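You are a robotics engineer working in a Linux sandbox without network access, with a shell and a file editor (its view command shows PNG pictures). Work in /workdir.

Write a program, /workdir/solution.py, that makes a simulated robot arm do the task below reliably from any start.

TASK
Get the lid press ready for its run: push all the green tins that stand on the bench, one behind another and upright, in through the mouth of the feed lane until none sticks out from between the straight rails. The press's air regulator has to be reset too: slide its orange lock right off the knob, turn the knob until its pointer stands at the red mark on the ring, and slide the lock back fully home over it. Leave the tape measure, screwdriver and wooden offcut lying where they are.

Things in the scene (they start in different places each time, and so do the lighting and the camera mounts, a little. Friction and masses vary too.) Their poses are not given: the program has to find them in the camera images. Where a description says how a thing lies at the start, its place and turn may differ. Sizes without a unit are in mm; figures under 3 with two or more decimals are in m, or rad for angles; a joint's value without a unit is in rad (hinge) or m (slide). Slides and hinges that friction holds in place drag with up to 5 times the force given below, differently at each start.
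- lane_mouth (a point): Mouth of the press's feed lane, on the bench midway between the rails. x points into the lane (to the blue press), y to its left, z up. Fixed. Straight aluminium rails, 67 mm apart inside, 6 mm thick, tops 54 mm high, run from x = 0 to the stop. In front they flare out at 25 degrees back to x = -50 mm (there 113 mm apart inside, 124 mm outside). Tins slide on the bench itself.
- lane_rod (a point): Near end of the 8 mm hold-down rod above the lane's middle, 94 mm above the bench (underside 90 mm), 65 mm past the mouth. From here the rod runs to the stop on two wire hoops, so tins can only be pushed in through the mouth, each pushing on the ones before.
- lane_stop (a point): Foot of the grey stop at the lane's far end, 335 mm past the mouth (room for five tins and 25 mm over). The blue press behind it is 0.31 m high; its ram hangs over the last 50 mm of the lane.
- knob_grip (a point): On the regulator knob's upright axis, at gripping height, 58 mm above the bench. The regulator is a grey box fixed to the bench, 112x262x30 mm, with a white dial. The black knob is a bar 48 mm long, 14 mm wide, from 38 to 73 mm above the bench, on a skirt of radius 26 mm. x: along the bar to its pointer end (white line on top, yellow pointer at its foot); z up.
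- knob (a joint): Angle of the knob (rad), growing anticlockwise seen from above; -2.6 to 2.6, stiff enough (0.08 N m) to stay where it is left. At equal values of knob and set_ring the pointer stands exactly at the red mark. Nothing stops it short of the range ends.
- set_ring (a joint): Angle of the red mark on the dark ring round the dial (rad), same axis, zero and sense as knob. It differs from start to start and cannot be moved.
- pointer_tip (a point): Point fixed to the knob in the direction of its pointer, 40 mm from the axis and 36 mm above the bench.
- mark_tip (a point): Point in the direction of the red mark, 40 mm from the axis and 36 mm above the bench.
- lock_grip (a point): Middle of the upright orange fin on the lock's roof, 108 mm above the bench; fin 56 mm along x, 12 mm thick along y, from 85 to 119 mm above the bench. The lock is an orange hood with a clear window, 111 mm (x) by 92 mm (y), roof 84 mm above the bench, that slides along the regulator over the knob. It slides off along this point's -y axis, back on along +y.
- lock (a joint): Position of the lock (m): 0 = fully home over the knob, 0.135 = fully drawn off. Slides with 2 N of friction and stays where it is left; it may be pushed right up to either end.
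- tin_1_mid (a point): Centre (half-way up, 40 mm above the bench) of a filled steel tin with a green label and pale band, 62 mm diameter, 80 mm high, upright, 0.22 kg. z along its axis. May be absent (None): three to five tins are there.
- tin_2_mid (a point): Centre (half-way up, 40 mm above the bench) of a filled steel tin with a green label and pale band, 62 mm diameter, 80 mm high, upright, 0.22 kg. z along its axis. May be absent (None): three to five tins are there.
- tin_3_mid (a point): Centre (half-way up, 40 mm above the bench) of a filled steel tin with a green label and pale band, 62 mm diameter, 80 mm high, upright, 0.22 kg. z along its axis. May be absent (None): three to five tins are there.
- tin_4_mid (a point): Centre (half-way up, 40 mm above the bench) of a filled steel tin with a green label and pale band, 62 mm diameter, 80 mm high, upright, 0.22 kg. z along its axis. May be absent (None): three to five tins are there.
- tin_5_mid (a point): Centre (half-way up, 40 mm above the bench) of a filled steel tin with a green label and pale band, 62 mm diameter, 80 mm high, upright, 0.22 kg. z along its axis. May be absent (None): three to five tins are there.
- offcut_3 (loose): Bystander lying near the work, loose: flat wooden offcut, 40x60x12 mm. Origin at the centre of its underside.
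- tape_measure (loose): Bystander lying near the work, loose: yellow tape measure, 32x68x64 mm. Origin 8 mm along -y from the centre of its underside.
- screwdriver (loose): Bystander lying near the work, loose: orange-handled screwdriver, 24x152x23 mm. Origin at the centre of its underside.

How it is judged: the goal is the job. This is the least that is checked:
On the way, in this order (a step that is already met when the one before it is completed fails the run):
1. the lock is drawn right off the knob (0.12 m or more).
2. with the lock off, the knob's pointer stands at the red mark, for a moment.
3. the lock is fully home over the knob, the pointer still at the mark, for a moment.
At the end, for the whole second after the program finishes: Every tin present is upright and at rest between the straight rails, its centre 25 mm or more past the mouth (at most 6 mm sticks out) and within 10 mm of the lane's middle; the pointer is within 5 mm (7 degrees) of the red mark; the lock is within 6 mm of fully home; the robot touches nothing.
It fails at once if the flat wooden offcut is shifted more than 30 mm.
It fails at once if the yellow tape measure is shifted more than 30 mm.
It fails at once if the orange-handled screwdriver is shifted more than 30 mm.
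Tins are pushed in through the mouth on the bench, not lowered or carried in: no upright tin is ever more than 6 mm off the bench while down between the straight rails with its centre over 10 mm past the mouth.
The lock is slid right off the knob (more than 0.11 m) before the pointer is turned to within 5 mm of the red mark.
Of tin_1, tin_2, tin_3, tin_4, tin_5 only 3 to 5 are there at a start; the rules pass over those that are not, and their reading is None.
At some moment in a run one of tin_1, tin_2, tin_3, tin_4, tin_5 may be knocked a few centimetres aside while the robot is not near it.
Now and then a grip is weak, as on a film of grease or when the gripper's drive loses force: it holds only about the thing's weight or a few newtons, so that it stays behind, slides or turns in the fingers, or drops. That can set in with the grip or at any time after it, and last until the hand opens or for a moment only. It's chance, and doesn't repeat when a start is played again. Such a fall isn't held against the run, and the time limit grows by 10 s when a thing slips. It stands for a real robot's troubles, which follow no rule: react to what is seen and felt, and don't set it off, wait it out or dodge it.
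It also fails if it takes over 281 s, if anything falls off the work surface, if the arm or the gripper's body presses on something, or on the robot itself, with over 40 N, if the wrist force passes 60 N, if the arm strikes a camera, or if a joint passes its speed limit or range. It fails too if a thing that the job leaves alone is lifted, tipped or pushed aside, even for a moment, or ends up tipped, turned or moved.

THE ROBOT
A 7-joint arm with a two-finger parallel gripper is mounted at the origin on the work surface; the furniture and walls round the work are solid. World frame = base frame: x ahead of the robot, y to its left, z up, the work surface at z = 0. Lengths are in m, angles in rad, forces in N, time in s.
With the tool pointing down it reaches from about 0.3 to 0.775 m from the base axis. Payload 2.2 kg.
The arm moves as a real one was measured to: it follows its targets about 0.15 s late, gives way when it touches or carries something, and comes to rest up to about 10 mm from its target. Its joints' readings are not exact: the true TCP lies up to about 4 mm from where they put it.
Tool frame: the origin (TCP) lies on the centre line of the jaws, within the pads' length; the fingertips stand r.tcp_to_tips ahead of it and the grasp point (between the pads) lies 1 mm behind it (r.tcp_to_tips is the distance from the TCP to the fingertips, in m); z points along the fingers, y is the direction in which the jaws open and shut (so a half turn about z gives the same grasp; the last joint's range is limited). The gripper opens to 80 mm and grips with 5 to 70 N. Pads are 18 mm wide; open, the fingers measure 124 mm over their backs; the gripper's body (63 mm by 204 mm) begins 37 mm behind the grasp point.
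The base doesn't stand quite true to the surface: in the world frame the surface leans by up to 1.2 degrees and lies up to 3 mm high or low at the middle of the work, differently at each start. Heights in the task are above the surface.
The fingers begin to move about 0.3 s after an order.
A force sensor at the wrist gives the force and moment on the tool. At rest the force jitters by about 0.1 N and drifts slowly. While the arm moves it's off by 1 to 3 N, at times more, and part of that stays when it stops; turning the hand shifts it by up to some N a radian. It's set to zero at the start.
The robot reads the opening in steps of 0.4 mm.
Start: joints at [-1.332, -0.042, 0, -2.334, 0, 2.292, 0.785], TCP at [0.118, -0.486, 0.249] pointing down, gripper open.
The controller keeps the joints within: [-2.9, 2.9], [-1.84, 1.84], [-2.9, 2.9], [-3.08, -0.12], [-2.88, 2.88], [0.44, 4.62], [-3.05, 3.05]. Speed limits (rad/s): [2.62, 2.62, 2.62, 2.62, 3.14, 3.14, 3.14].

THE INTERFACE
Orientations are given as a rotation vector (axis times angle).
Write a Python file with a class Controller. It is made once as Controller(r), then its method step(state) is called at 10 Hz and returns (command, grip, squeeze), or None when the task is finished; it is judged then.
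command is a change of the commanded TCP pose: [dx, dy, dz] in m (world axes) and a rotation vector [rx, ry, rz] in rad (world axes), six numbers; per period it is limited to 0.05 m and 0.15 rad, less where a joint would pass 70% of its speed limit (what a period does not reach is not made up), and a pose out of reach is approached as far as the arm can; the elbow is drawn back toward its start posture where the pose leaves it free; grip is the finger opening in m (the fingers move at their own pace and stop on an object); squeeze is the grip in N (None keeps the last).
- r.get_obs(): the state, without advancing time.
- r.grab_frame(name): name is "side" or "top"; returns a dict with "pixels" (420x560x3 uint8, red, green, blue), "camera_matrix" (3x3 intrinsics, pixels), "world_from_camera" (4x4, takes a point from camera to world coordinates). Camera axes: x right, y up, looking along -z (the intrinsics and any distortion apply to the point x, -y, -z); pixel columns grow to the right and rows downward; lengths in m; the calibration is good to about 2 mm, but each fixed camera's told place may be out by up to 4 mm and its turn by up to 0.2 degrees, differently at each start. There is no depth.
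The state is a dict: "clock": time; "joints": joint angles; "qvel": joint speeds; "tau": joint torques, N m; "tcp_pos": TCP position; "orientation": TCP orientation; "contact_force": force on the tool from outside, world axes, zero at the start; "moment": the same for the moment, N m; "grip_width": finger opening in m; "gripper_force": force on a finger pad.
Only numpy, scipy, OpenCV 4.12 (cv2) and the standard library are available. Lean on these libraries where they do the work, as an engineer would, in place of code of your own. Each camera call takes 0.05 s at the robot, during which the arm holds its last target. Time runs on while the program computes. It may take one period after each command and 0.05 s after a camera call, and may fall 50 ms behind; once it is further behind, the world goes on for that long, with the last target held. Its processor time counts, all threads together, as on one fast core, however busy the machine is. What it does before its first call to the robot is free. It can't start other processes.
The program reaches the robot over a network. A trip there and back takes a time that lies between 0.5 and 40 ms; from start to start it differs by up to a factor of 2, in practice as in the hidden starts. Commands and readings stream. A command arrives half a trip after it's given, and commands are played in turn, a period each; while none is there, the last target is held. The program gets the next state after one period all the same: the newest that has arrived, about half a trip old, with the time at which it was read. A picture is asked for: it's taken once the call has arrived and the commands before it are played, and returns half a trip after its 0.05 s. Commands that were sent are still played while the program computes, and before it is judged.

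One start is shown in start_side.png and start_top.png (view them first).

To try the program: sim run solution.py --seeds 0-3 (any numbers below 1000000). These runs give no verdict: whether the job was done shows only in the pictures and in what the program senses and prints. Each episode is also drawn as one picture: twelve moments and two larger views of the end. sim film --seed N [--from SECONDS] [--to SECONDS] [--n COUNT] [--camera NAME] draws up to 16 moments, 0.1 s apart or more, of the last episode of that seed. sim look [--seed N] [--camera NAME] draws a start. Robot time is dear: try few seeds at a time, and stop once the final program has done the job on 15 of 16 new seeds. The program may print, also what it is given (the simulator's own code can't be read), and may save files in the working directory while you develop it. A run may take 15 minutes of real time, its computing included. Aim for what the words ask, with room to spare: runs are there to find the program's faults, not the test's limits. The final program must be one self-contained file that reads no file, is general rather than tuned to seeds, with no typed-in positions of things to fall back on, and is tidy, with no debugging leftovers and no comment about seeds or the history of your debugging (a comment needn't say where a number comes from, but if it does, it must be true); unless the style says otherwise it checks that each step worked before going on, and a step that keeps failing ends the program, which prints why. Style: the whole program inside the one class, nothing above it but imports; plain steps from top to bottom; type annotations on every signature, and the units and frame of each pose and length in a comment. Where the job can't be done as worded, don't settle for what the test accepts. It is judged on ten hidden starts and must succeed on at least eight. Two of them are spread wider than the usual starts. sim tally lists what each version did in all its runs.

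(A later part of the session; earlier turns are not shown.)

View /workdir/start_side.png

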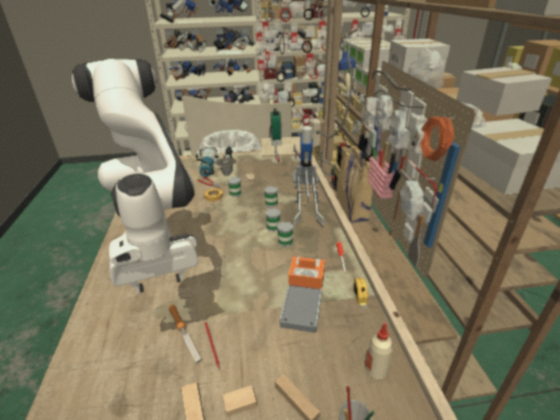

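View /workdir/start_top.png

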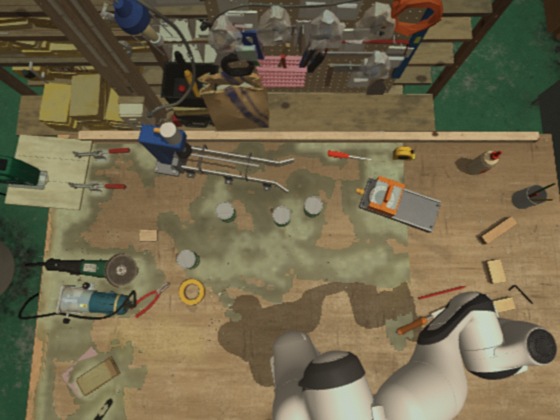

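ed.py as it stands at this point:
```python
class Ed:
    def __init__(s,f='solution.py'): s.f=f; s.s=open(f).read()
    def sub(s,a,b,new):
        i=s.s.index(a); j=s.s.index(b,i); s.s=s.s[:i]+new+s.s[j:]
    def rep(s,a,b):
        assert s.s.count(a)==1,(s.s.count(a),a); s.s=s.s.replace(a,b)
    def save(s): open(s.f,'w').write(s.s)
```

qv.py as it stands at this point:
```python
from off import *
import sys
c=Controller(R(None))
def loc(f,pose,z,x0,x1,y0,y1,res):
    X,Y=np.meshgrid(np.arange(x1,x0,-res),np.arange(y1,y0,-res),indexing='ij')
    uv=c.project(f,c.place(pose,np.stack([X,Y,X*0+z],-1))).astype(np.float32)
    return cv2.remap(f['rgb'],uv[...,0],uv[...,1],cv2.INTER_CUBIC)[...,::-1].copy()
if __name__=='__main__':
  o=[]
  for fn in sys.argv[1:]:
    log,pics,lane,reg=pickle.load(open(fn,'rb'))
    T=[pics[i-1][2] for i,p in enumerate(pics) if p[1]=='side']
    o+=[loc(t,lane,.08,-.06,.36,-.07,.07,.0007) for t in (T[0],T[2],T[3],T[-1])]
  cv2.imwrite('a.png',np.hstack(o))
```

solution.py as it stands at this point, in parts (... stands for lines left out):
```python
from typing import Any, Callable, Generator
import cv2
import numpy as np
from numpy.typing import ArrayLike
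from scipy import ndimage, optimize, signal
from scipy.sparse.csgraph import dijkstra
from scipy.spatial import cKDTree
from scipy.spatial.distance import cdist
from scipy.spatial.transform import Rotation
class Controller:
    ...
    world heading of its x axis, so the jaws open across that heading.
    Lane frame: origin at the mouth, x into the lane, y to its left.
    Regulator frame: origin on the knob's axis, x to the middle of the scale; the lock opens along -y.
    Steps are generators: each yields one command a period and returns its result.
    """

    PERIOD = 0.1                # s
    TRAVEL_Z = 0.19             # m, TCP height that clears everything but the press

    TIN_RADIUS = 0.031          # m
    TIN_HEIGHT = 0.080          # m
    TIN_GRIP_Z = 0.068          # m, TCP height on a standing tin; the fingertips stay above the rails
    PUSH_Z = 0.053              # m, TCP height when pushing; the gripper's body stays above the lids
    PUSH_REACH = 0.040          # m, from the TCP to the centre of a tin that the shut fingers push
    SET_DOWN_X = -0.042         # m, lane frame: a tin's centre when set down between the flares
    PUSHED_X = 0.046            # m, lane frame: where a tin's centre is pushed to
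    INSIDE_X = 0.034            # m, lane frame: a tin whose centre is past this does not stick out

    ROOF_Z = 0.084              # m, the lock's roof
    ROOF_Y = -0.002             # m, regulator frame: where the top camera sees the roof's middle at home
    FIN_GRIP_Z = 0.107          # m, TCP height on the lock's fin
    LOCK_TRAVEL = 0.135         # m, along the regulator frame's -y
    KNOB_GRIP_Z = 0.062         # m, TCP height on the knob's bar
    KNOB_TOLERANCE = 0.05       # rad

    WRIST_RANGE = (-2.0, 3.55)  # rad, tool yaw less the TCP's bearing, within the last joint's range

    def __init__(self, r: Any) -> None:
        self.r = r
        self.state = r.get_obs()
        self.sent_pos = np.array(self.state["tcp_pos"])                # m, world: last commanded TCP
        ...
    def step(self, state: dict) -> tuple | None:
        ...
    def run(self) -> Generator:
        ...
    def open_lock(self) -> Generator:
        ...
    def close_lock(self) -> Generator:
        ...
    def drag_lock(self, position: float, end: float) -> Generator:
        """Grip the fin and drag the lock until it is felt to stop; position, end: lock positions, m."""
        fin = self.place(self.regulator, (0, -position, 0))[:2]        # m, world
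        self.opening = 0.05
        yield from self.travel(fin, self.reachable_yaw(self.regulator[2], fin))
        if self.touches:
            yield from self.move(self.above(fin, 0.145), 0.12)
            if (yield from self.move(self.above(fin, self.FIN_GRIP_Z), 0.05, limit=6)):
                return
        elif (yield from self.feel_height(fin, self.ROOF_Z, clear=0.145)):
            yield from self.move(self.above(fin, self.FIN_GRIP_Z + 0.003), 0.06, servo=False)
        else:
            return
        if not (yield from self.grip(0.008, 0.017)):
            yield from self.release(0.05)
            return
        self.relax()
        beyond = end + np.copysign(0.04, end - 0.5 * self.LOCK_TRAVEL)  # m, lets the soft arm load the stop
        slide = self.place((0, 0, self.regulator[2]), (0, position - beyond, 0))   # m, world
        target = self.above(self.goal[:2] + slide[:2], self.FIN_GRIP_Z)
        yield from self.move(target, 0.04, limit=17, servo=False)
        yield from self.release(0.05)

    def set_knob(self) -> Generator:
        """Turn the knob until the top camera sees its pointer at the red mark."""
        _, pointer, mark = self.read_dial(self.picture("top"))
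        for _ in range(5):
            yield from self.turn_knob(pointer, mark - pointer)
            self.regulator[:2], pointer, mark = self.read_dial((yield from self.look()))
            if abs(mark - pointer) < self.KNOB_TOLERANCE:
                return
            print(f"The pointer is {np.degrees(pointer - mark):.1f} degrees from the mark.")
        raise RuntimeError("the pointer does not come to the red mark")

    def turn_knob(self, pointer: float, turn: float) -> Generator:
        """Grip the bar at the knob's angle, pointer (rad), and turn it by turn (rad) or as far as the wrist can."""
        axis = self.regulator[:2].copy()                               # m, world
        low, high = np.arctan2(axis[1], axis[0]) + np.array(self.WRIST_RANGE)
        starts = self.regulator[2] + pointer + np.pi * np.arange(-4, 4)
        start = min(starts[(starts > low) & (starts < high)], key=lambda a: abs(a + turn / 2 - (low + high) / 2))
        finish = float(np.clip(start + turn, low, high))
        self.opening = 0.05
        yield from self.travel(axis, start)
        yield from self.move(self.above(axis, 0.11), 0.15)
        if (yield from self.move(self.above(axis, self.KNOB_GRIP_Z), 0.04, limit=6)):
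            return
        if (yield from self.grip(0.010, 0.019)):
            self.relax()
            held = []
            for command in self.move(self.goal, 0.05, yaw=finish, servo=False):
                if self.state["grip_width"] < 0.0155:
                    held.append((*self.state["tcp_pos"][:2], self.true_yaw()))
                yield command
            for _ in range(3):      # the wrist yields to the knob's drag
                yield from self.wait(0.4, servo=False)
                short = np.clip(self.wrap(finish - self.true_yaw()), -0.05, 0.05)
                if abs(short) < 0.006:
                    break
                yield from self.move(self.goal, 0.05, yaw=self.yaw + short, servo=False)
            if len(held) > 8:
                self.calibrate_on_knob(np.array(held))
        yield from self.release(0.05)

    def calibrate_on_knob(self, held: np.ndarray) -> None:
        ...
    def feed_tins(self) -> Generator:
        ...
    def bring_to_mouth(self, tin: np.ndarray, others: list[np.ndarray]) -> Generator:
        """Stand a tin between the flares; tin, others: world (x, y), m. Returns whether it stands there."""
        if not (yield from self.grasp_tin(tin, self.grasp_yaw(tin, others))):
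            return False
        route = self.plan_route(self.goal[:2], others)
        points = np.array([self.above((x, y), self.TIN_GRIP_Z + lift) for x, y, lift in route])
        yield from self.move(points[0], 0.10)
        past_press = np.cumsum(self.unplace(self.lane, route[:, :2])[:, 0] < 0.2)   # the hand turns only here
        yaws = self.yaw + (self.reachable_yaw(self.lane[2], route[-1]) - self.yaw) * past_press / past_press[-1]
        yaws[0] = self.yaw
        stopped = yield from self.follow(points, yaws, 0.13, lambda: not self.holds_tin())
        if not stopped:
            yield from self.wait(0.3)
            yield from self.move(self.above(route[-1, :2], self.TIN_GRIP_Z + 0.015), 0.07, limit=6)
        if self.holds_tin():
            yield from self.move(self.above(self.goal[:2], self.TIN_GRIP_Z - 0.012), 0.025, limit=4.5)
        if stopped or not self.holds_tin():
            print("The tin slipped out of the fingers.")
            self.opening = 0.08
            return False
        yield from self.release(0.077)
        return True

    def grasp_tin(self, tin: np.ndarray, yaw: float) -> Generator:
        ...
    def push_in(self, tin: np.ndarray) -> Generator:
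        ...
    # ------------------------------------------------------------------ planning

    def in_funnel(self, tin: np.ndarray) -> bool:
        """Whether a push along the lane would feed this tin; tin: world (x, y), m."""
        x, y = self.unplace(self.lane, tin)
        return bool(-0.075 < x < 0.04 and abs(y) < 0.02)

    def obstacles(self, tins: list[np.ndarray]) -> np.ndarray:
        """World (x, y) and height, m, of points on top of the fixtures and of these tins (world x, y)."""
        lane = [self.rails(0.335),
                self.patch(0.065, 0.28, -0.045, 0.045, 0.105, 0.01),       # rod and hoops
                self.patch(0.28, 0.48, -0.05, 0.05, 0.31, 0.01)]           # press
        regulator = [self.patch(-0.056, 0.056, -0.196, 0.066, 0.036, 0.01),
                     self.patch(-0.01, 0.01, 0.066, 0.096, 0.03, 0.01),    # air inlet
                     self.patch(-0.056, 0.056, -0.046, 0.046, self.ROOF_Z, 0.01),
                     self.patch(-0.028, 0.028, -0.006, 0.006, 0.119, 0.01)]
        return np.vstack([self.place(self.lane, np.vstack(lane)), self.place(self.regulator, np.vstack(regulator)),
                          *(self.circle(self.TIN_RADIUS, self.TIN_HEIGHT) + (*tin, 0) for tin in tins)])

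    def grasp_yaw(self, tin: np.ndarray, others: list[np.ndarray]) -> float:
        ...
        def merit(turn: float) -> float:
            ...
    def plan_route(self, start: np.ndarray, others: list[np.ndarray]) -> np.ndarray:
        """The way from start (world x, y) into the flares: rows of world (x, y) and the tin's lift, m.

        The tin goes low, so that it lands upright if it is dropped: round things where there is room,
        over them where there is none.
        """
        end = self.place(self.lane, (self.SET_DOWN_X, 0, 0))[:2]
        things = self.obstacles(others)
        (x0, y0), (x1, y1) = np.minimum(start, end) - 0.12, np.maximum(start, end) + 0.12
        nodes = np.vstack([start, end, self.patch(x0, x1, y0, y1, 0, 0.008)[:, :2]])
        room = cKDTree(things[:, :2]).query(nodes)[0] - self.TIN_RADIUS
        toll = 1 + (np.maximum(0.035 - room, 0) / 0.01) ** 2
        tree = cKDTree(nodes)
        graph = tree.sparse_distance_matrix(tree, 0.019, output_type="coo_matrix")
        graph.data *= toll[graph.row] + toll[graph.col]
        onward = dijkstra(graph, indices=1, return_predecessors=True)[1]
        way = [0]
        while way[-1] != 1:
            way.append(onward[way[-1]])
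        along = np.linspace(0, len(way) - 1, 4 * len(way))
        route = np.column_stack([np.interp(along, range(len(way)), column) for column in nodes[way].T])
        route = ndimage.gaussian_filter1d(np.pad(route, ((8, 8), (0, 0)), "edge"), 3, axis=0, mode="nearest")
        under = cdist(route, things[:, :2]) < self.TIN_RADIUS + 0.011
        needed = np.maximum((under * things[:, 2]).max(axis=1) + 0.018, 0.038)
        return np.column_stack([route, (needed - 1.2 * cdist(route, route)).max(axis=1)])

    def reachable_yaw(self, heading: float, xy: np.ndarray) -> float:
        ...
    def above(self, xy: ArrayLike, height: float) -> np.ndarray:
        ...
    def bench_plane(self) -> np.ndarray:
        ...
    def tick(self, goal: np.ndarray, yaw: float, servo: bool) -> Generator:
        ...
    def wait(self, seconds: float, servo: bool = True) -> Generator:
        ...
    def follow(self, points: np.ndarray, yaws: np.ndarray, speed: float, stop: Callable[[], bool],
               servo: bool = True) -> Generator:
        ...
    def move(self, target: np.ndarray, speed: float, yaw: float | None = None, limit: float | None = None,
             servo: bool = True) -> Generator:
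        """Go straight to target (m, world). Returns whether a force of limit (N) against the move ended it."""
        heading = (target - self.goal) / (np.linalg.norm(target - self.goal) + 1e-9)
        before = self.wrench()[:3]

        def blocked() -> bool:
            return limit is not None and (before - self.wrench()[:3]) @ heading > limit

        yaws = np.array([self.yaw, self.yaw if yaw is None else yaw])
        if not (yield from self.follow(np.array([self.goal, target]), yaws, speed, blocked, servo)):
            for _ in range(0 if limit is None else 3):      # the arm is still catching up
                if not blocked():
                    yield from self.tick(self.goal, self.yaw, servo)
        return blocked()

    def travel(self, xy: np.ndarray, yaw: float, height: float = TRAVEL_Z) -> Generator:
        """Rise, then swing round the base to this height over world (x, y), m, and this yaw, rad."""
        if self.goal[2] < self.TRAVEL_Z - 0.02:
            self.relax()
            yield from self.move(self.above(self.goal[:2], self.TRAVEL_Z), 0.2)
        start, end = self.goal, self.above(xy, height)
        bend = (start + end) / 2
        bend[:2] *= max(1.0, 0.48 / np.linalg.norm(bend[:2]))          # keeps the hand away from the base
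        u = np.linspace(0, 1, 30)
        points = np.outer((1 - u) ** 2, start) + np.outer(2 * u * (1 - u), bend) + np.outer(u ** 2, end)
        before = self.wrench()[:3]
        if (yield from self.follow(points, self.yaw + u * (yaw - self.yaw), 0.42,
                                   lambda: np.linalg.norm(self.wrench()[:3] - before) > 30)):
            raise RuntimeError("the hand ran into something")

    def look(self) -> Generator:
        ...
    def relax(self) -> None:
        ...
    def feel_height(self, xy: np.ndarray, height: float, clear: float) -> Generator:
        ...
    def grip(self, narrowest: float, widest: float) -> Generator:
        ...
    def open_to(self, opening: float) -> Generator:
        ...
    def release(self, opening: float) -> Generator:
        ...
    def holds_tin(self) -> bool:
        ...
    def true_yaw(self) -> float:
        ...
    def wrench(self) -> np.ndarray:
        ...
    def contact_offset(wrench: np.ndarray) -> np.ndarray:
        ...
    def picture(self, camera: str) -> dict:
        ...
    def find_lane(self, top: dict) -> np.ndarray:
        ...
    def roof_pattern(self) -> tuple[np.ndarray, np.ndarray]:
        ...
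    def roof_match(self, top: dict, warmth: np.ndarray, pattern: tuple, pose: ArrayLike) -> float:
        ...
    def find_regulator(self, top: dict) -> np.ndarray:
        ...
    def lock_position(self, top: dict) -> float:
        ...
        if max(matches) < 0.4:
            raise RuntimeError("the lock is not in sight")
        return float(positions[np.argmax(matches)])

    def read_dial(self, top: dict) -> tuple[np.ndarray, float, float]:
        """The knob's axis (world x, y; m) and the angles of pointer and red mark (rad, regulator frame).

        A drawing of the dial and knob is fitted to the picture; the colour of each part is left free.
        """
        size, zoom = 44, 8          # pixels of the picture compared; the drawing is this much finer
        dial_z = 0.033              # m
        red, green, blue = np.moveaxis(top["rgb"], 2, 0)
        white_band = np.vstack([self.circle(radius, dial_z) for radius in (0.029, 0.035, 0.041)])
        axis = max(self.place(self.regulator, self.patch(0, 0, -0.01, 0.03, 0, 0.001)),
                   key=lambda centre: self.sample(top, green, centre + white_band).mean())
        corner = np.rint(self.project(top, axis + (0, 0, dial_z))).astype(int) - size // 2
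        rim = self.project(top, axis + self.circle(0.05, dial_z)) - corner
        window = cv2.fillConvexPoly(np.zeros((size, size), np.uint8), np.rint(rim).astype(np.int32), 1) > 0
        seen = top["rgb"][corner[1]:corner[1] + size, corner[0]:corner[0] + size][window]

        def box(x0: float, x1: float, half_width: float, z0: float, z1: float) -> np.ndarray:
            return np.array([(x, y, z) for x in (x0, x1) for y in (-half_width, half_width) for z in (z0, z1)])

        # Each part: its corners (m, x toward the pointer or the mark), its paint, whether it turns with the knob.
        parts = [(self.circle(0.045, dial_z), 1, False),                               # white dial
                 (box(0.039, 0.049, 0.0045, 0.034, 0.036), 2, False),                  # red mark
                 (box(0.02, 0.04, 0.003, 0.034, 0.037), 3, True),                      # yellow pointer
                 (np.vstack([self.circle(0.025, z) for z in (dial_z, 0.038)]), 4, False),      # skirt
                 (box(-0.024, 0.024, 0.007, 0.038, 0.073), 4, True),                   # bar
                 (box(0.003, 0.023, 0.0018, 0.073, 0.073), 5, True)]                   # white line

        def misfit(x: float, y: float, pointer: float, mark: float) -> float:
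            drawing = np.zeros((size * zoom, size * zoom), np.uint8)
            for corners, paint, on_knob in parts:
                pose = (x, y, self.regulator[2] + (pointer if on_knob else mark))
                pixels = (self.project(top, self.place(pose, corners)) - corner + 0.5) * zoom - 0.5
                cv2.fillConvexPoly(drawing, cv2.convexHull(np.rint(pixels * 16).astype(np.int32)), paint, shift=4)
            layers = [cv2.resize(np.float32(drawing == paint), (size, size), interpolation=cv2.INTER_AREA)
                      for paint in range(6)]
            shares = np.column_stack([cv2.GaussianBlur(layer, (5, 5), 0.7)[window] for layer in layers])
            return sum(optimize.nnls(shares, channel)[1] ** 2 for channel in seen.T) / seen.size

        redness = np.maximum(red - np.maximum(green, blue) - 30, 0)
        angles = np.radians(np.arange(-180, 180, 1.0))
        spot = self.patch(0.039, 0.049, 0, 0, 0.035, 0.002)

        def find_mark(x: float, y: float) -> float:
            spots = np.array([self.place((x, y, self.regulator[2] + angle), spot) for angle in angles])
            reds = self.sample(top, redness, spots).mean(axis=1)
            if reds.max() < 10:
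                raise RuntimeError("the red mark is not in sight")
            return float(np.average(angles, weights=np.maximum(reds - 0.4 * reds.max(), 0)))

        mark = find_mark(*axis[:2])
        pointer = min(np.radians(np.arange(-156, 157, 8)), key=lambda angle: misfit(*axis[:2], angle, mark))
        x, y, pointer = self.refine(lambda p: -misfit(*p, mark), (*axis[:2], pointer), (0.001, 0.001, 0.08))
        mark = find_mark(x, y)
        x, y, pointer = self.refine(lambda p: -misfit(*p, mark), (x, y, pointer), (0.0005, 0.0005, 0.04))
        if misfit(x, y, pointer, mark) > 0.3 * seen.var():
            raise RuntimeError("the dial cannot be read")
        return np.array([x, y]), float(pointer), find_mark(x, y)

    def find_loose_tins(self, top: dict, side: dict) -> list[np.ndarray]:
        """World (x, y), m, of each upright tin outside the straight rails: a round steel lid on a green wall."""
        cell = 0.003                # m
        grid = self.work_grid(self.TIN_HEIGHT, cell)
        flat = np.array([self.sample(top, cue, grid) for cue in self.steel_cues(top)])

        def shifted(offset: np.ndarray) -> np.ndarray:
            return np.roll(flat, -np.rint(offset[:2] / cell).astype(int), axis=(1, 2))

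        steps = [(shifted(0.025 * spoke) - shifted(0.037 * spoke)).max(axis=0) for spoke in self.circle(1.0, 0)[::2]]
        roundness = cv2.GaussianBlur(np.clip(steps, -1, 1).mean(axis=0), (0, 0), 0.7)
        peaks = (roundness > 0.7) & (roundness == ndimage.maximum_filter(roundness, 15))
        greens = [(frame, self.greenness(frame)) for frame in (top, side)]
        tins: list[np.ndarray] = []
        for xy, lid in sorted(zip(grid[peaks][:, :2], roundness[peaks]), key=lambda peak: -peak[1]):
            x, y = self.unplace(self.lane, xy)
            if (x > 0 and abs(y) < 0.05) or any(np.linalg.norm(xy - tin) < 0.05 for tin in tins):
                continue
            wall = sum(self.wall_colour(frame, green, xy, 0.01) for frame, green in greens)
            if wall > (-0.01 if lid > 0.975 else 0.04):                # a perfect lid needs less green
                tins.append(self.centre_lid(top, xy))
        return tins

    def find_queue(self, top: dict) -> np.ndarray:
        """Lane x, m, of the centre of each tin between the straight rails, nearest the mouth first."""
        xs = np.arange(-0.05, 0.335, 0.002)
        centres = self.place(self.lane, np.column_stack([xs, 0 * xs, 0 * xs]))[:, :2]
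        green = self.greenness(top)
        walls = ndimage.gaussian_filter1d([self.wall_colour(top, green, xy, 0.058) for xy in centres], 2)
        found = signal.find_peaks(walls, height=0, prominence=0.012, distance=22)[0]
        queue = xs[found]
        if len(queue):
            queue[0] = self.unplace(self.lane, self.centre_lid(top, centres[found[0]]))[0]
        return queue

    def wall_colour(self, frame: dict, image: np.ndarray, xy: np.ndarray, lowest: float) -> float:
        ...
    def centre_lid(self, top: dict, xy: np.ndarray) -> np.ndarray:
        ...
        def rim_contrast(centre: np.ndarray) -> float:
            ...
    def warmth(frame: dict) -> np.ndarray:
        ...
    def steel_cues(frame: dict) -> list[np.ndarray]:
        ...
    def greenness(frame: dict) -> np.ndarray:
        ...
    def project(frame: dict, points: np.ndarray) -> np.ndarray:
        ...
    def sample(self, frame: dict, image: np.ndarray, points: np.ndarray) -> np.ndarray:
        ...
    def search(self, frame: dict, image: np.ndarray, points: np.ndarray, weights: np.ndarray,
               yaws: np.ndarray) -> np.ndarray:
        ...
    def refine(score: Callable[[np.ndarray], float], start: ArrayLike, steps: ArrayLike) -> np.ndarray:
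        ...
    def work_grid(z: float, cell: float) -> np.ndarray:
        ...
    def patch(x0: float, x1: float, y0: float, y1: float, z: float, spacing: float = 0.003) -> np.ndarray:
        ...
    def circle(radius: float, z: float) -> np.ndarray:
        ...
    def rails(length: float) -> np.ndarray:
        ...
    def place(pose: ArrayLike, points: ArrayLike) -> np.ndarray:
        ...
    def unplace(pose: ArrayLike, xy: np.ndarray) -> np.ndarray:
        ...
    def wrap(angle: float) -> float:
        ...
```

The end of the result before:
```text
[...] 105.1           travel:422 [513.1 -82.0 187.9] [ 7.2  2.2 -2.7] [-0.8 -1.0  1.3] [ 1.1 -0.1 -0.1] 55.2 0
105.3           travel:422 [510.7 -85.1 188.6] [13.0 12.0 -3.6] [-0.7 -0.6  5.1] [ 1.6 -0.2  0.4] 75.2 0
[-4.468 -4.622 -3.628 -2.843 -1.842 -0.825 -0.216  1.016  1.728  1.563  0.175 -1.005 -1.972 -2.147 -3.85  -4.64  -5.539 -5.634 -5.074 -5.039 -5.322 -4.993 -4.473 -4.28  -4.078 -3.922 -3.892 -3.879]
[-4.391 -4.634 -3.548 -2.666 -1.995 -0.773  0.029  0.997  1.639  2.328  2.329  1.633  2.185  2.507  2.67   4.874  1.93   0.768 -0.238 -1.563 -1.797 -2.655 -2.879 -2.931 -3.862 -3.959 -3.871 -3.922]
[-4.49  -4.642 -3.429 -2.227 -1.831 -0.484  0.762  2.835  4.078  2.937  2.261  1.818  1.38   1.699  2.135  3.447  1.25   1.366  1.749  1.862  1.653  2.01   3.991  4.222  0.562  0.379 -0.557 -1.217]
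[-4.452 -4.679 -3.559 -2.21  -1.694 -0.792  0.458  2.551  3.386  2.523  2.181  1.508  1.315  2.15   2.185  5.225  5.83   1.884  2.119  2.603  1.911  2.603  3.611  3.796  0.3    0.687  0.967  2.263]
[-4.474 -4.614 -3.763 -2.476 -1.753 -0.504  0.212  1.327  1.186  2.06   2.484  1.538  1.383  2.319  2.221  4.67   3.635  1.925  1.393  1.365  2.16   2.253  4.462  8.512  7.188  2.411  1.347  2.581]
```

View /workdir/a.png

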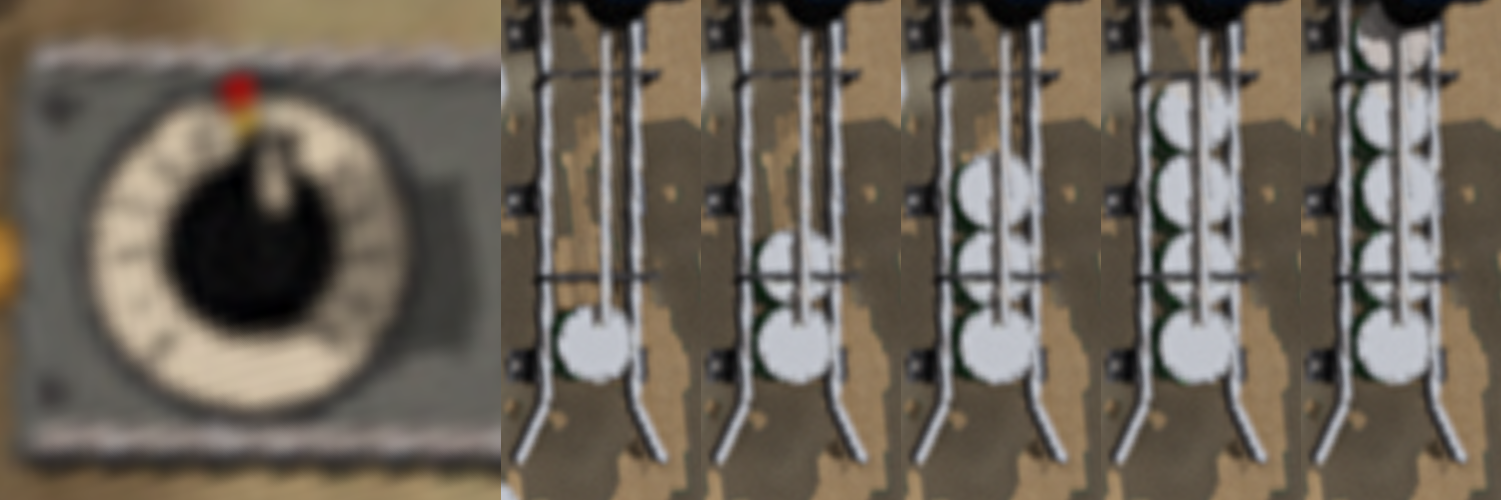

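```bash
cd /workdir; python3 - <<'E'
from ed import Ed
e=Ed()
e.sub("        xs = np.arange(-0.05, 0.335","        if len(queue):\n            queue[0]",'''        xs = np.arange(-0.04, 0.33, 0.002)
        centres = self.place(self.lane, np.column_stack([xs, 0 * xs, np.full(len(xs), self.TIN_HEIGHT)]))
        turns = self.lane[2] + self.near_side() * np.radians(np.arange(30, 151, 10))   # where the wall shows
        spokes = np.column_stack([np.cos(turns), np.sin(turns), 0 * turns])
        pale = self.steel_cues(top)[0]
        lid, wall = (self.sample(top, pale, centres[:, None] + radius * spokes) for radius in (0.026, 0.035))
        rims = ndimage.gaussian_filter1d(np.clip((lid - wall) / 3, -1, 1).mean(axis=1), 1.5)
        green = self.greenness(top)
        found = [i for i in signal.find_peaks(rims, height=0.3, distance=25)[0]
                 if self.wall_colour(top, green, centres[i, :2], 0.058) > -0.012]
        queue = xs[found]
''')
e.rep("centres[found[0]]","centres[found[0], :2]")
e.rep("    def obstacles(",'''    def near_side(self) -> float:
        """The sign of lane y on the robot's side of the lane."""
        return float(np.sign(self.unplace(self.lane, np.zeros(2))[1]))

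    def obstacles(''')
e.rep('''        toll = 1 + (np.maximum(0.035 - room, 0) / 0.01) ** 2
''','''        hand_room = cKDTree(things[things[:, 2] > 0.2, :2]).query(nodes)[0] - self.HAND_RADIUS
        toll = 1 + (np.maximum(0.035 - room, 0) / 0.01) ** 2 + (np.maximum(0.035 - hand_room, 0) / 0.01) ** 2
''')
e.rep("np.minimum(start, end) - 0.12, np.maximum(start, end) + 0.12","np.minimum(start, end) - 0.13, np.maximum(start, end) + 0.13")
e.rep("clears everything but the press\n","clears everything but the press\n    HAND_RADIUS = 0.107         # m, of the circle that the gripper's body sweeps round the TCP\n")
e.sub("        past_press =","        stopped =",'''        turn = self.reachable_yaw(self.lane[2], route[-1]) - self.yaw  # rad, made on the way's second half
        yaws = self.yaw + turn * np.maximum(np.linspace(-1, 1, len(route)), 0)
''')
e.sub("        before = self.wrench()[:3]\n        if (yield from self.follow(points, self.yaw + u","            raise RuntimeError(\"the hand ran",'''        x, y = self.unplace(self.lane, points[:, :2]).T
        too_near = np.maximum(np.interp(x, (0.08, 0.18), (0, self.HAND_RADIUS + 0.08)) - self.near_side() * y, 0)
        points += np.outer(too_near * (x > 0.08), self.place((0, 0, self.lane[2]), (0, self.near_side(), 0)))
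        yaws = self.yaw + np.pad(u, 1, "edge") * (yaw - self.yaw)      # the hand turns only well clear of the press
        before = self.wrench()[:3]
        if (yield from self.follow(np.vstack([start, points, end]), yaws, 0.42,
                                   lambda: np.linalg.norm(self.wrench()[:3] - before) > 30)):
''')
e.rep("        self.relax()\n        beyond =","        self.relax()\n        yield from self.wait(0.3, servo=False)\n        beyond =")
e.rep("limit=17,","limit=22,")
e.rep('''            return sum(optimize.nnls(shares, channel)[1] ** 2 for channel in seen.T) / seen.size
''','''            painted = shares @ np.column_stack([optimize.nnls(shares, channel)[0] for channel in seen.T])
            sums = np.zeros((size, size, 2))
            sums[window] = np.column_stack([(seen * painted).sum(axis=1), (painted ** 2).sum(axis=1)])
            sums = cv2.GaussianBlur(sums, (0, 0), SIG)[window]
            light = sums[:, :1] / (sums[:, 1:] + 1)                    # follows shadows that lie across the dial
            return float(np.mean((light * painted - seen) ** 2))
''')
e.rep("        for _ in range(5):\n            yield from self.turn_knob","        for attempt in range(5):\n            yield from self.turn_knob")
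e.save()
E
cat > dt.py <<'E'
from qv import *
import solution
from scipy.spatial.transform import Rotation as Ro
for fn in sorted(glob.glob('runs/*.pkl')):
    log,pics,lane,reg=pickle.load(open(fn,'rb')); c.lane,c.regulator=lane,reg
    ev=[(log[i][3]['clock'],Ro.from_rotvec(log[i][3]['orientation']).as_euler('xyz')[2]) for i in range(1,len(log)) if log[i][0].startswith('release') and log[i-1][0].startswith('turn_knob')]
    for t,y in ev[:2]:
        f=dict([p for p in pics if p[0]>t and p[1]=='top'][0][2]); f['rgb']=f['rgb'].astype(np.float32)
        y=np.degrees(c.wrap(2*(y-reg[2]))/2); out=[]
        for s in (50,4,2.5,1.5):
            solution.SIG=s; a,p,m=c.read_dial(f); out.append('%5.1f %5.1f (%4.1f %4.1f)'%(np.degrees(p)-y,np.degrees(m)-y,*(c.unplace(reg,a)*1e3)))
        print(fn,'%5.1f'%y,' | '.join(out))
    T=[pics[i-1][2] for i,p in enumerate(pics) if p[1]=='side']
    for t in T[:8]: t['rgb']=t['rgb'].astype(np.float32); print((c.find_queue(t)*1e3).round().astype(int),end='')
    print()
E
OMP_NUM_THREADS=1 python3 dt.py
```

```text
runs/r_0.561_0.399.pkl  29.3  -2.3  -0.9 (-0.2  0.1) |  -2.1  -0.7 (-0.2 -0.1) |  -2.1  -0.6 (-0.2 -0.2) |  -1.3  -0.5 (-0.0 -0.2)
[][43][ 43 104][ 42 104 164]
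runs/r_0.563_0.523.pkl  10.9  -1.2   0.1 (-0.1 -0.1) |  -1.1  -0.1 ( 0.0  0.0) |  -2.0  -0.2 (-0.2  0.1) |  -0.5  -0.1 (-0.1  0.1)
[][46][ 45 108][ 45 108 170][ 46 108 170 232][ 45 108 168 230 292]
runs/r_0.610_0.570.pkl  24.0   1.3  -0.2 (-0.0  0.1) |   2.7   0.1 ( 0.1 -0.2) |  -0.4   0.2 ( 0.1 -0.2) |   3.0   0.5 ( 0.6 -0.3)
[][45][45][45][ 45 106][ 44 106 168][ 44 106 168 230][ 44 106 168 230 292]
runs/r_0.627_0.491.pkl  28.6  -2.9   0.2 (-0.1  9.1) |  -3.0   0.0 (-0.1  9.3) |  -3.2  -0.1 (-0.5  9.2) |  -3.6  -0.0 (-0.1  9.4)
runs/r_0.627_0.491.pkl  28.8  -0.5  -0.1 (-0.4  9.0) |  -2.0  -0.1 (-0.1  9.3) |  -1.3  -0.1 (-0.5  9.1) |  -2.0  -0.2 (-0.1  9.3)
[][][47]
runs/r_0.629_0.495.pkl  28.9  -1.4  -0.1 (-0.0 -0.1) |  -2.2  -0.2 ( 0.1  0.1) |  -1.3  -0.2 (-0.0  0.0) |  -0.8  -0.3 ( 0.1  0.2)
[][41][ 40 102][ 40 102 162][ 40 102 164 226][ 41 104 164 226 288][ 40 104 164 226 288][ 41 104 164 226 288]
runs/r_0.630_0.578.pkl  15.5  -0.4   0.3 (-0.0  0.0) |  -0.2   0.3 ( 0.1  0.0) |  -0.3   0.3 ( 0.0  0.1) |  -0.6   0.2 (-0.4 -0.0)
[][41][ 41 102][ 40 102 166][ 40 102 166 224][ 40 102 166 224][ 40 102 166 224][ 40 102 166 224]
runs/r_0.639_0.582.pkl   4.6   3.9  -0.4 (-0.0  0.0) |   5.4   0.9 ( 0.2 -0.9) |   4.0   0.3 (-0.1 -0.5) |   4.1   0.3 (-0.1 -0.5)
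runs/r_0.639_0.582.pkl   4.2   4.4  -0.0 (-0.0  0.0) |   5.1   0.7 (-0.0 -0.6) |   4.5   0.7 (-0.1 -0.5) |   3.5   0.6 (-0.2 -0.5)
```

```bash
cd /workdir; cat > df.py <<'E'
from qv import *
from scipy import optimize as op
from scipy.spatial.transform import Rotation as Ro
import solution; solution.SIG=3
S=[]
for fn in sorted(glob.glob('runs/*.pkl')):
    log,pics,lane,reg=pickle.load(open(fn,'rb')); c.lane,c.regulator=lane,reg
    ev=[(log[i][3]['clock'],Ro.from_rotvec(log[i][3]['orientation']).as_euler('xyz')[2]) for i in range(1,len(log)) if log[i][0].startswith('release') and log[i-1][0].startswith('turn_knob')]
    for t,y in [(10,None)]+ev[-1:]:
        if y is None: t=[l[3]['clock'] for l in log if l[0].startswith('turn_knob')][0]-3
        f=dict([p for p in pics if p[0]>t and p[1]=='top'][0][2]); f['rgb']=f['rgb'].astype(np.float32)
        a,p,m=c.read_dial(f); S.append([f,reg[2],a,p if y is None else c.wrap(2*(y-reg[2]))/2,m,y is not None])
pickle.dump(S,open('S.pkl','wb'))
o=[]
for f,r,a,p,m,k in S:
    im=loc(f,(*a,r+p),.073,-.045,.045,-.045,.045,.0004)[:225,:225].clip(0,255).astype(np.uint8); im=(255*(im/255.)**.6).astype(np.uint8)
    cv2.rectangle(im,(112-17,112-60),(112+17,112+60),(255,0,0))
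    im2=loc(f,(*a,r+p),.036,-.035,.055,-.045,.045,.0004)[:225,:225].clip(0,255).astype(np.uint8); im2[::3,112]=(255,0,0)
    o.append(np.vstack([im,im2]))
cv2.imwrite('a.png',np.vstack([np.hstack(o[0::2]),np.hstack(o[1::2])]))
E
OMP_NUM_THREADS=1 python3 df.py
```

View /workdir/a.png

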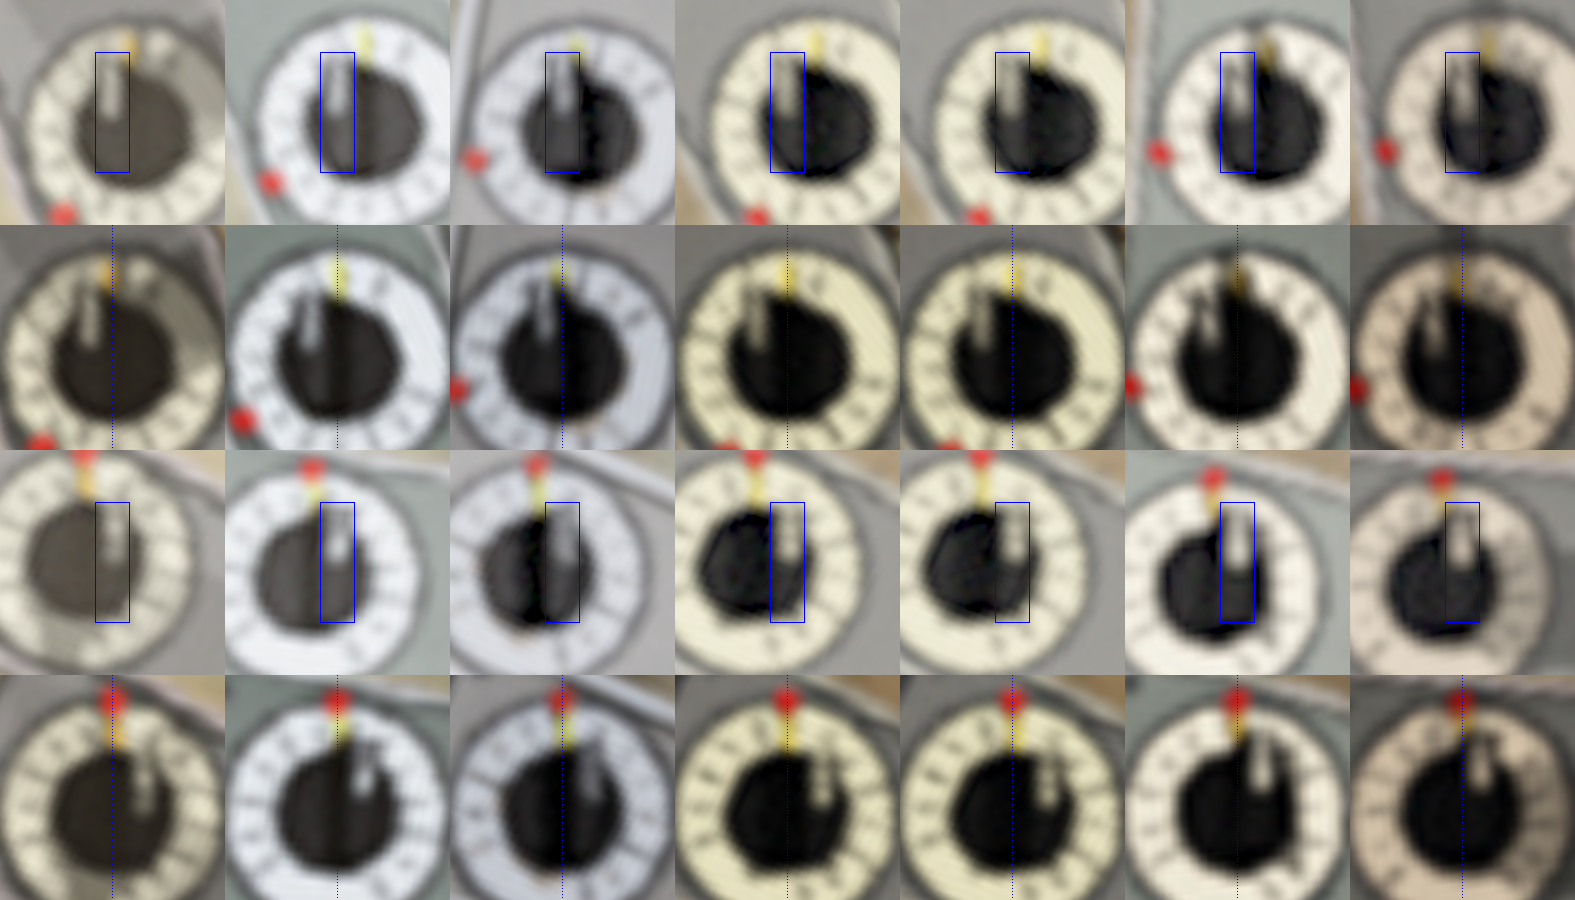

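```bash
cd /workdir; python3 - <<'E'
from qv import *
S=pickle.load(open('S.pkl','rb'))
for f,r,a,p,m,k in S:
    R_,G,B=np.moveaxis(f['rgb'],2,0); out=[]
    for img in (G-B,(R_+G)/2-B,(np.minimum(R_,G)-B)/(R_+G+B+60)):
        ang=p+np.radians(np.arange(-25,25.1,.5)); spot=c.patch(.028,.037,0,0,.036,.0015)
        v=np.array([c.sample(f,img,c.place((*a,r+t),spot)).mean() for t in ang]); b=np.percentile(v,60) if 0 else (v.max()+np.median(v))/2
        out.append(np.degrees(np.average(ang,weights=np.maximum(v-b,0))-p))
    print(k,round(np.degrees(p)),np.round(out,1))
E
```

```text
False -111 [2.7 2.6 1.9]
True 29 [-1.2 -1.1 -0.4]
False -111 [-1.  -1.  -1.1]
True 11 [-1.9 -1.9 -2.5]
False -80 [2. 2. 2.]
True 24 [-1.1 -1.  -0.9]
False -119 [0.6 0.5 0.1]
True 29 [-0.2 -0.2  0.1]
False -117 [-0.2 -0.2 -0.5]
True 29 [-1.6 -1.5 -1. ]
False -86 [-0.3 -0.4  0. ]
True 16 [0.6 0.7 0. ]
False -99 [2.1 2.1 2.7]
True 4 [ 0.6  0.8 -0.1]
```

```bash
cd /workdir; python3 - <<'E'
from ed import Ed
e=Ed()
e.rep("(0, 0), SIG)","(0, 0), 3)")
e.sub("        redness = np.maximum(red","    def find_loose_tins",'''        def bearing(colour: np.ndarray, xy: ArrayLike, radii: tuple[float, float], angles: np.ndarray) -> float | None:
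            spot = self.patch(*radii, 0, 0, 0.036, 0.0015)             # m, out from the axis at world xy
            spots = np.array([self.place((*xy, self.regulator[2] + angle), spot) for angle in angles])
            strength = self.sample(top, colour, spots).mean(axis=1)
            strength -= np.median(strength)
            if strength.max() < 10:
                return None
            return float(np.average(angles, weights=np.maximum(strength - strength.max() / 2, 0)))

        redness = np.maximum(red - np.maximum(green, blue) - 25, 0)
        scale = np.radians(np.arange(-175, 176))
        mark = bearing(redness, axis[:2], (0.039, 0.049), scale)
        if mark is None:
            raise RuntimeError("the red mark is not in sight")
        pointer = min(np.radians(np.arange(-156, 157, 8)), key=lambda angle: misfit(*axis[:2], angle, mark))
        x, y, pointer = self.refine(lambda p: -misfit(*p, mark), (*axis[:2], pointer), (0.001, 0.001, 0.08))
        if misfit(x, y, pointer, mark) > 0.3 * seen.var():
            raise RuntimeError("the dial cannot be read")
        yellow = bearing((red + green) / 2 - blue, (x, y), (0.028, 0.037), pointer + np.radians(np.arange(-25, 26)))
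        return np.array([x, y]), yellow or float(pointer), bearing(redness, (x, y), (0.039, 0.049), scale) or mark

''')
e.rep("the colour of each part is left free.\n","the colour of each part is left free.\n        The yellow pointer, unless the bar hides it, and the red mark then give the exact angles.\n")
e.rep("    KNOB_TOLERANCE = 0.05       # rad\n","")
e.rep("        for attempt in range(5):\n","        for tolerance in (0.055, 0.055, 0.08, 0.08, 0.08):             # rad; the camera reads to about 0.035\n")
e.rep("self.KNOB_TOLERANCE","tolerance")
e.save()
E
cat > dt2.py <<'E'
from qv import *
S=pickle.load(open('S.pkl','rb')); rng=np.random.default_rng(0)
for f,r,a,p,m,k in S:
    c.regulator=np.array([*a,r]); out=[]
    for j in range(5):
        g=dict(f)
        if j:
            u=c.project(f,np.r_[a,.03]); Y,X=np.mgrid[:420,:560]; t=rng.uniform(0,6.3); sh=cv2.GaussianBlur(np.where((X-u[0])*np.cos(t)+(Y-u[1])*np.sin(t)>rng.uniform(-8,8),.55,1.),(0,0),.8)
            g['rgb']=(f['rgb']*sh[...,None]).astype(np.float32)
        try: a2,p2,m2=c.read_dial(g); out.append('%5.1f %5.1f (%.1f)'%(np.degrees(p2-p),np.degrees(m2-m),1e3*np.linalg.norm(a2-a)))
        except RuntimeError as x: out.append(str(x))
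    print(k,' | '.join(out))
for fn in sorted(glob.glob('exp/e*')):
    _,p=pickle.load(open(fn,'rb')); c=mk(p[0]); c.r.d=p[1]; print(np.degrees(c.read_dial(c.picture('top'))[1:]))
E
OMP_NUM_THREADS=1 python3 dt2.py
cat > cl.py <<'E'
from qv import *
from scipy.spatial import cKDTree
from scipy.spatial.transform import Rotation as Ro
for fn in sys.argv[1:]:
    log,pics,c.lane,c.regulator=pickle.load(open(fn,'rb')); t=c.obstacles([]); tr=cKDTree(t[t[:,2]>.2,:2]); body=c.patch(-.032,.032,-.102,.102,0,.008)
    d=[tr.query(c.place((*s['tcp_pos'][:2],Ro.from_rotvec(s['orientation']).as_euler('xyz')[2]),body)[:,:2])[0].min() for *_,s in log]; i=np.argmin(d)
    q=np.array([s['joints'] for *_,s in log]); lo=np.array([-2.9,-1.84,-2.9,-3.08,-2.88,.44,-3.05]); hi=np.array([2.9,1.84,2.9,-.12,2.88,4.62,3.05])
    print(fn,'press %.3f'%d[i],log[i][0],'joint margin %.2f'%min((q-lo).min(),(hi-q).min()))
E
python3 cl.py runs/*.pkl; rm -rf old; mv runs old; mkdir runs; cat solution.py devtail.py > dev.py; sim run dev.py --seeds 9-9 & sim run dev.py --seeds 23-23 & sim run dev.py --seeds 26-26 & sim run dev.py --seeds 20-20; wait
```

```text
False   2.3   0.5 (0.2) |   1.9   0.3 (0.8) |   2.1   1.2 (0.7) |   2.1   0.8 (0.3) |   2.0   0.2 (0.8)
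True  -1.3   0.3 (0.2) |  -1.6  -0.9 (0.1) |  -1.8  -0.0 (0.6) |  -1.8  -0.0 (0.5) |  -0.7   0.8 (0.7)
False  -1.3   0.5 (0.2) |  -2.4   1.4 (0.9) |  -0.1  -0.3 (0.6) |  -1.4   1.3 (0.5) |  -1.8  -0.2 (1.0)
True  -1.8   0.5 (0.1) |  -2.7  -0.3 (0.8) |  -1.9   0.4 (0.2) |  -2.4  -0.2 (1.0) |  -2.5  -0.2 (0.8)
False   1.5   0.4 (0.3) |   2.6   1.3 (0.8) |   1.6  -0.1 (0.5) |   0.9   0.2 (0.7) |   1.6   2.5 (1.2)
True  -1.3   0.1 (0.2) |  -1.7   0.0 (0.9) |  -1.7   0.0 (0.9) |  -1.5   0.0 (0.3) |  -1.7  -0.0 (1.1)
False   0.7   0.3 (0.1) |   0.4   0.8 (0.4) |  -1.6   1.0 (0.5) |   0.8   0.3 (0.2) |   1.3  -0.0 (0.5)
True  -0.5   0.2 (0.4) |  -1.5  -0.6 (0.8) |  -0.9  -0.0 (0.3) |  -1.7  -0.8 (1.1) |   0.1   0.7 (0.9)
False  -0.8   0.7 (0.4) |   1.6  -0.0 (0.3) |   0.3   0.5 (0.4) |   0.1  -1.1 (0.4) |  -0.5   0.5 (0.2)
True  -1.5   0.4 (0.1) |  -1.3   0.6 (0.2) |  -2.6  -0.4 (0.6) |  -2.6   0.1 (0.3) |   2.1   2.5 (0.9)
False  -0.5   0.3 (0.0) |  -2.2   0.6 (1.0) |  -0.5  -0.1 (0.2) |  -0.0  -0.3 (0.5) |  -0.8   0.2 (0.3)
True   0.8   0.4 (0.2) |   1.1   0.6 (0.3) |   1.0   0.8 (0.2) |   1.6   0.9 (0.6) |   0.9   0.4 (0.1)
False   2.4   0.3 (0.2) |   2.8   0.2 (0.2) |  -0.4   0.7 (0.4) |  -2.1   0.6 (0.9) |   1.8   0.4 (0.2)
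True   0.8   0.4 (0.1) |   0.9   0.2 (0.9) |   1.0   0.5 (0.1) |   0.8   0.4 (0.3) |   1.2   0.8 (0.3)
[-118.193   28.851]
[-71.739  33.574]
runs/r_0.561_0.399.pkl press 0.014 bring_to_mouth:218 joint margin 0.33
runs/r_0.563_0.523.pkl press 0.000 bring_to_mouth:218 joint margin 0.24
runs/r_0.610_0.570.pkl press 0.016 bring_to_mouth:218 joint margin 0.38
runs/r_0.627_0.491.pkl press 0.164 bring_to_mouth:182 joint margin 0.46
runs/r_0.629_0.495.pkl press 0.008 bring_to_mouth:215 joint margin 0.31
runs/r_0.630_0.578.pkl press 0.031 bring_to_mouth:215 joint margin 0.32
runs/r_0.639_0.582.pkl press 0.488 turn_knob:151 joint margin 0.69
seed 23: ran (156.02 s, 1.3 s of it while the program computed)
  peaks (forces smoothed over 0.04 s; joint_speed as a share of its limit): {'wrist_N': 27.0, 'joint_speed': 0.39}
  printed:
    15 lock 0.125; 15 dial [-1.1 10.8] [-96.8   4.8]
    15 lock 0.135; 15 dial [0.2 0.1] [-97.    4.7]
    shift [0.7 0.1]
    29 dial [ 0.  -0.5] [6.3 5.5]
    29 lock 0.135; 42 lock -0.002; 42 queue [] loose [[196, 323], [-123, 69], [-20, 185], [296, 258]]
    69 queue [44.] loose [[297, 258], [196, 323], [-20, 184]]
    95 queue [ 42. 104.] loose [[298, 257], [197, 322]]
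    125 queue [ 42. 104. 168.] loose [[298, 257]]
    155 queue [ 42. 104. 166. 230.] loose []
    Done at 155 s: regulator reset, all tins in the lane.
    runs/r_0.637_0.582.pkl touch [7.8, 6.2, 3.9, 0.8, 0.8]
seed 20: ran (151.17 s, 1.25 s of it while the program computed)
  peaks (forces smoothed over 0.04 s; joint_speed as a share of its limit): {'wrist_N': 29.35, 'joint_speed': 0.3}
  printed:
    16 lock 0.124; 16 dial [ 1.1 14.3] [-98.9  20.2]
    16 lock 0.138; 16 dial [-0.4 -0.2] [-98.5  20.4]
    shift [0.4 0.5]
    30 dial [-0.3 -0.2] [19.4 20.6]
    30 lock 0.138; 44 lock 0.001; 44 queue [] loose [[135, 215], [259, 222], [426, 228]]
    74 queue [43.] loose [[260, 221], [430, 227]]
    104 queue [ 42. 104.] loose [[430, 227]]
    The tin slipped out of the fingers.
    119 queue [ 42. 104.] loose [[434, 226]]
    150 queue [ 42. 104. 166.] loose []
    Done at 150 s: regulator reset, all tins in the lane.
    runs/r_0.594_0.493.pkl touch [7.9, -0.1, -1.2, -3.1, -3.0]
seed 20 drawn, picture: /workdir/pics/film_55_20.png
1 run
seed 23 drawn, picture: /workdir/pics/film_54_23.png
1 run
seed 9: ran (163.06 s, 1.44 s of it while the program computed)
  peaks (forces smoothed over 0.04 s; joint_speed as a share of its limit): {'wrist_N': 26.07, 'joint_speed': 0.3}
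  printed:
    16 lock 0.134; 16 dial [0.  2.3] [-97.7  10.2]
    16 lock 0.136; 16 dial [-0.   0.2] [-97.6  10. ]
    shift [-2.  -2.4]
    31 dial [-0.3 -0.2] [ 9.2 10.4]
    31 lock 0.136; 45 lock -0.000; 45 queue [] loose [[117, 114], [350, 273], [293, 224], [-53, 205]]
    73 queue [45.] loose [[117, 114], [350, 273], [293, 224]]
    100 queue [ 44. 106.] loose [[351, 272], [293, 224]]
    131 queue [ 44. 106. 168.] loose [[351, 272]]
    162 queue [ 44. 106. 168. 230.] loose []
    Done at 162 s: regulator reset, all tins in the lane.
    runs/r_0.645_0.533.pkl touch [1.4, 1.9, -0.1, -0.1, 0.2]
seed 9 drawn, picture: /workdir/pics/film_53_9.png
1 run
seed 26: ran (222.23 s, 1.25 s of it while the program computed)
  peaks (forces smoothed over 0.04 s; joint_speed as a share of its limit): {'wrist_N': 26.3, 'joint_speed': 0.45}
  printed:
    15 lock 0.128; 15 dial [1.2 8.9] [-112.4   10.8]
    15 lock 0.137; 15 dial [-0.3  0. ] [-112.    10.7]
    shift [ 3.3 -3.9]
    29 dial [-0.6 -0.4] [10.  11.3]
    29 lock 0.136; 43 lock -0.000; 43 queue [] loose [[371, 200], [-104, 145], [550, 122], [123, 151], [259, 183]]
    71 queue [45.] loose [[371, 200], [123, 151], [550, 122], [220, 237]]
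    99 queue [ 45. 108.] loose [[371, 200], [551, 121], [220, 237]]
    The tin slipped out of the fingers.
    113 queue [ 45. 108.] loose [[371, 200], [551, 121], [223, 227]]
    143 queue [ 45. 108. 170.] loose [[372, 200], [551, 121]]
    The tin slipped out of the fingers.
    158 queue [ 45. 108. 170.] loose [[377, 190], [551, 121]]
    188 queue [ 45. 108. 170. 232.] loose [[551, 121]]
    221 queue [ 46. 108. 170. 230. 292.] loose []
    Done at 221 s: regulator reset, all tins in the lane.
    runs/r_0.562_0.523.pkl touch [1.5, 1.1, -0.5, -1.2, -1.1, -1.7, -1.7, -2.5]
seed 26 drawn, picture: /workdir/pics/film_52_26.png
1 run
```

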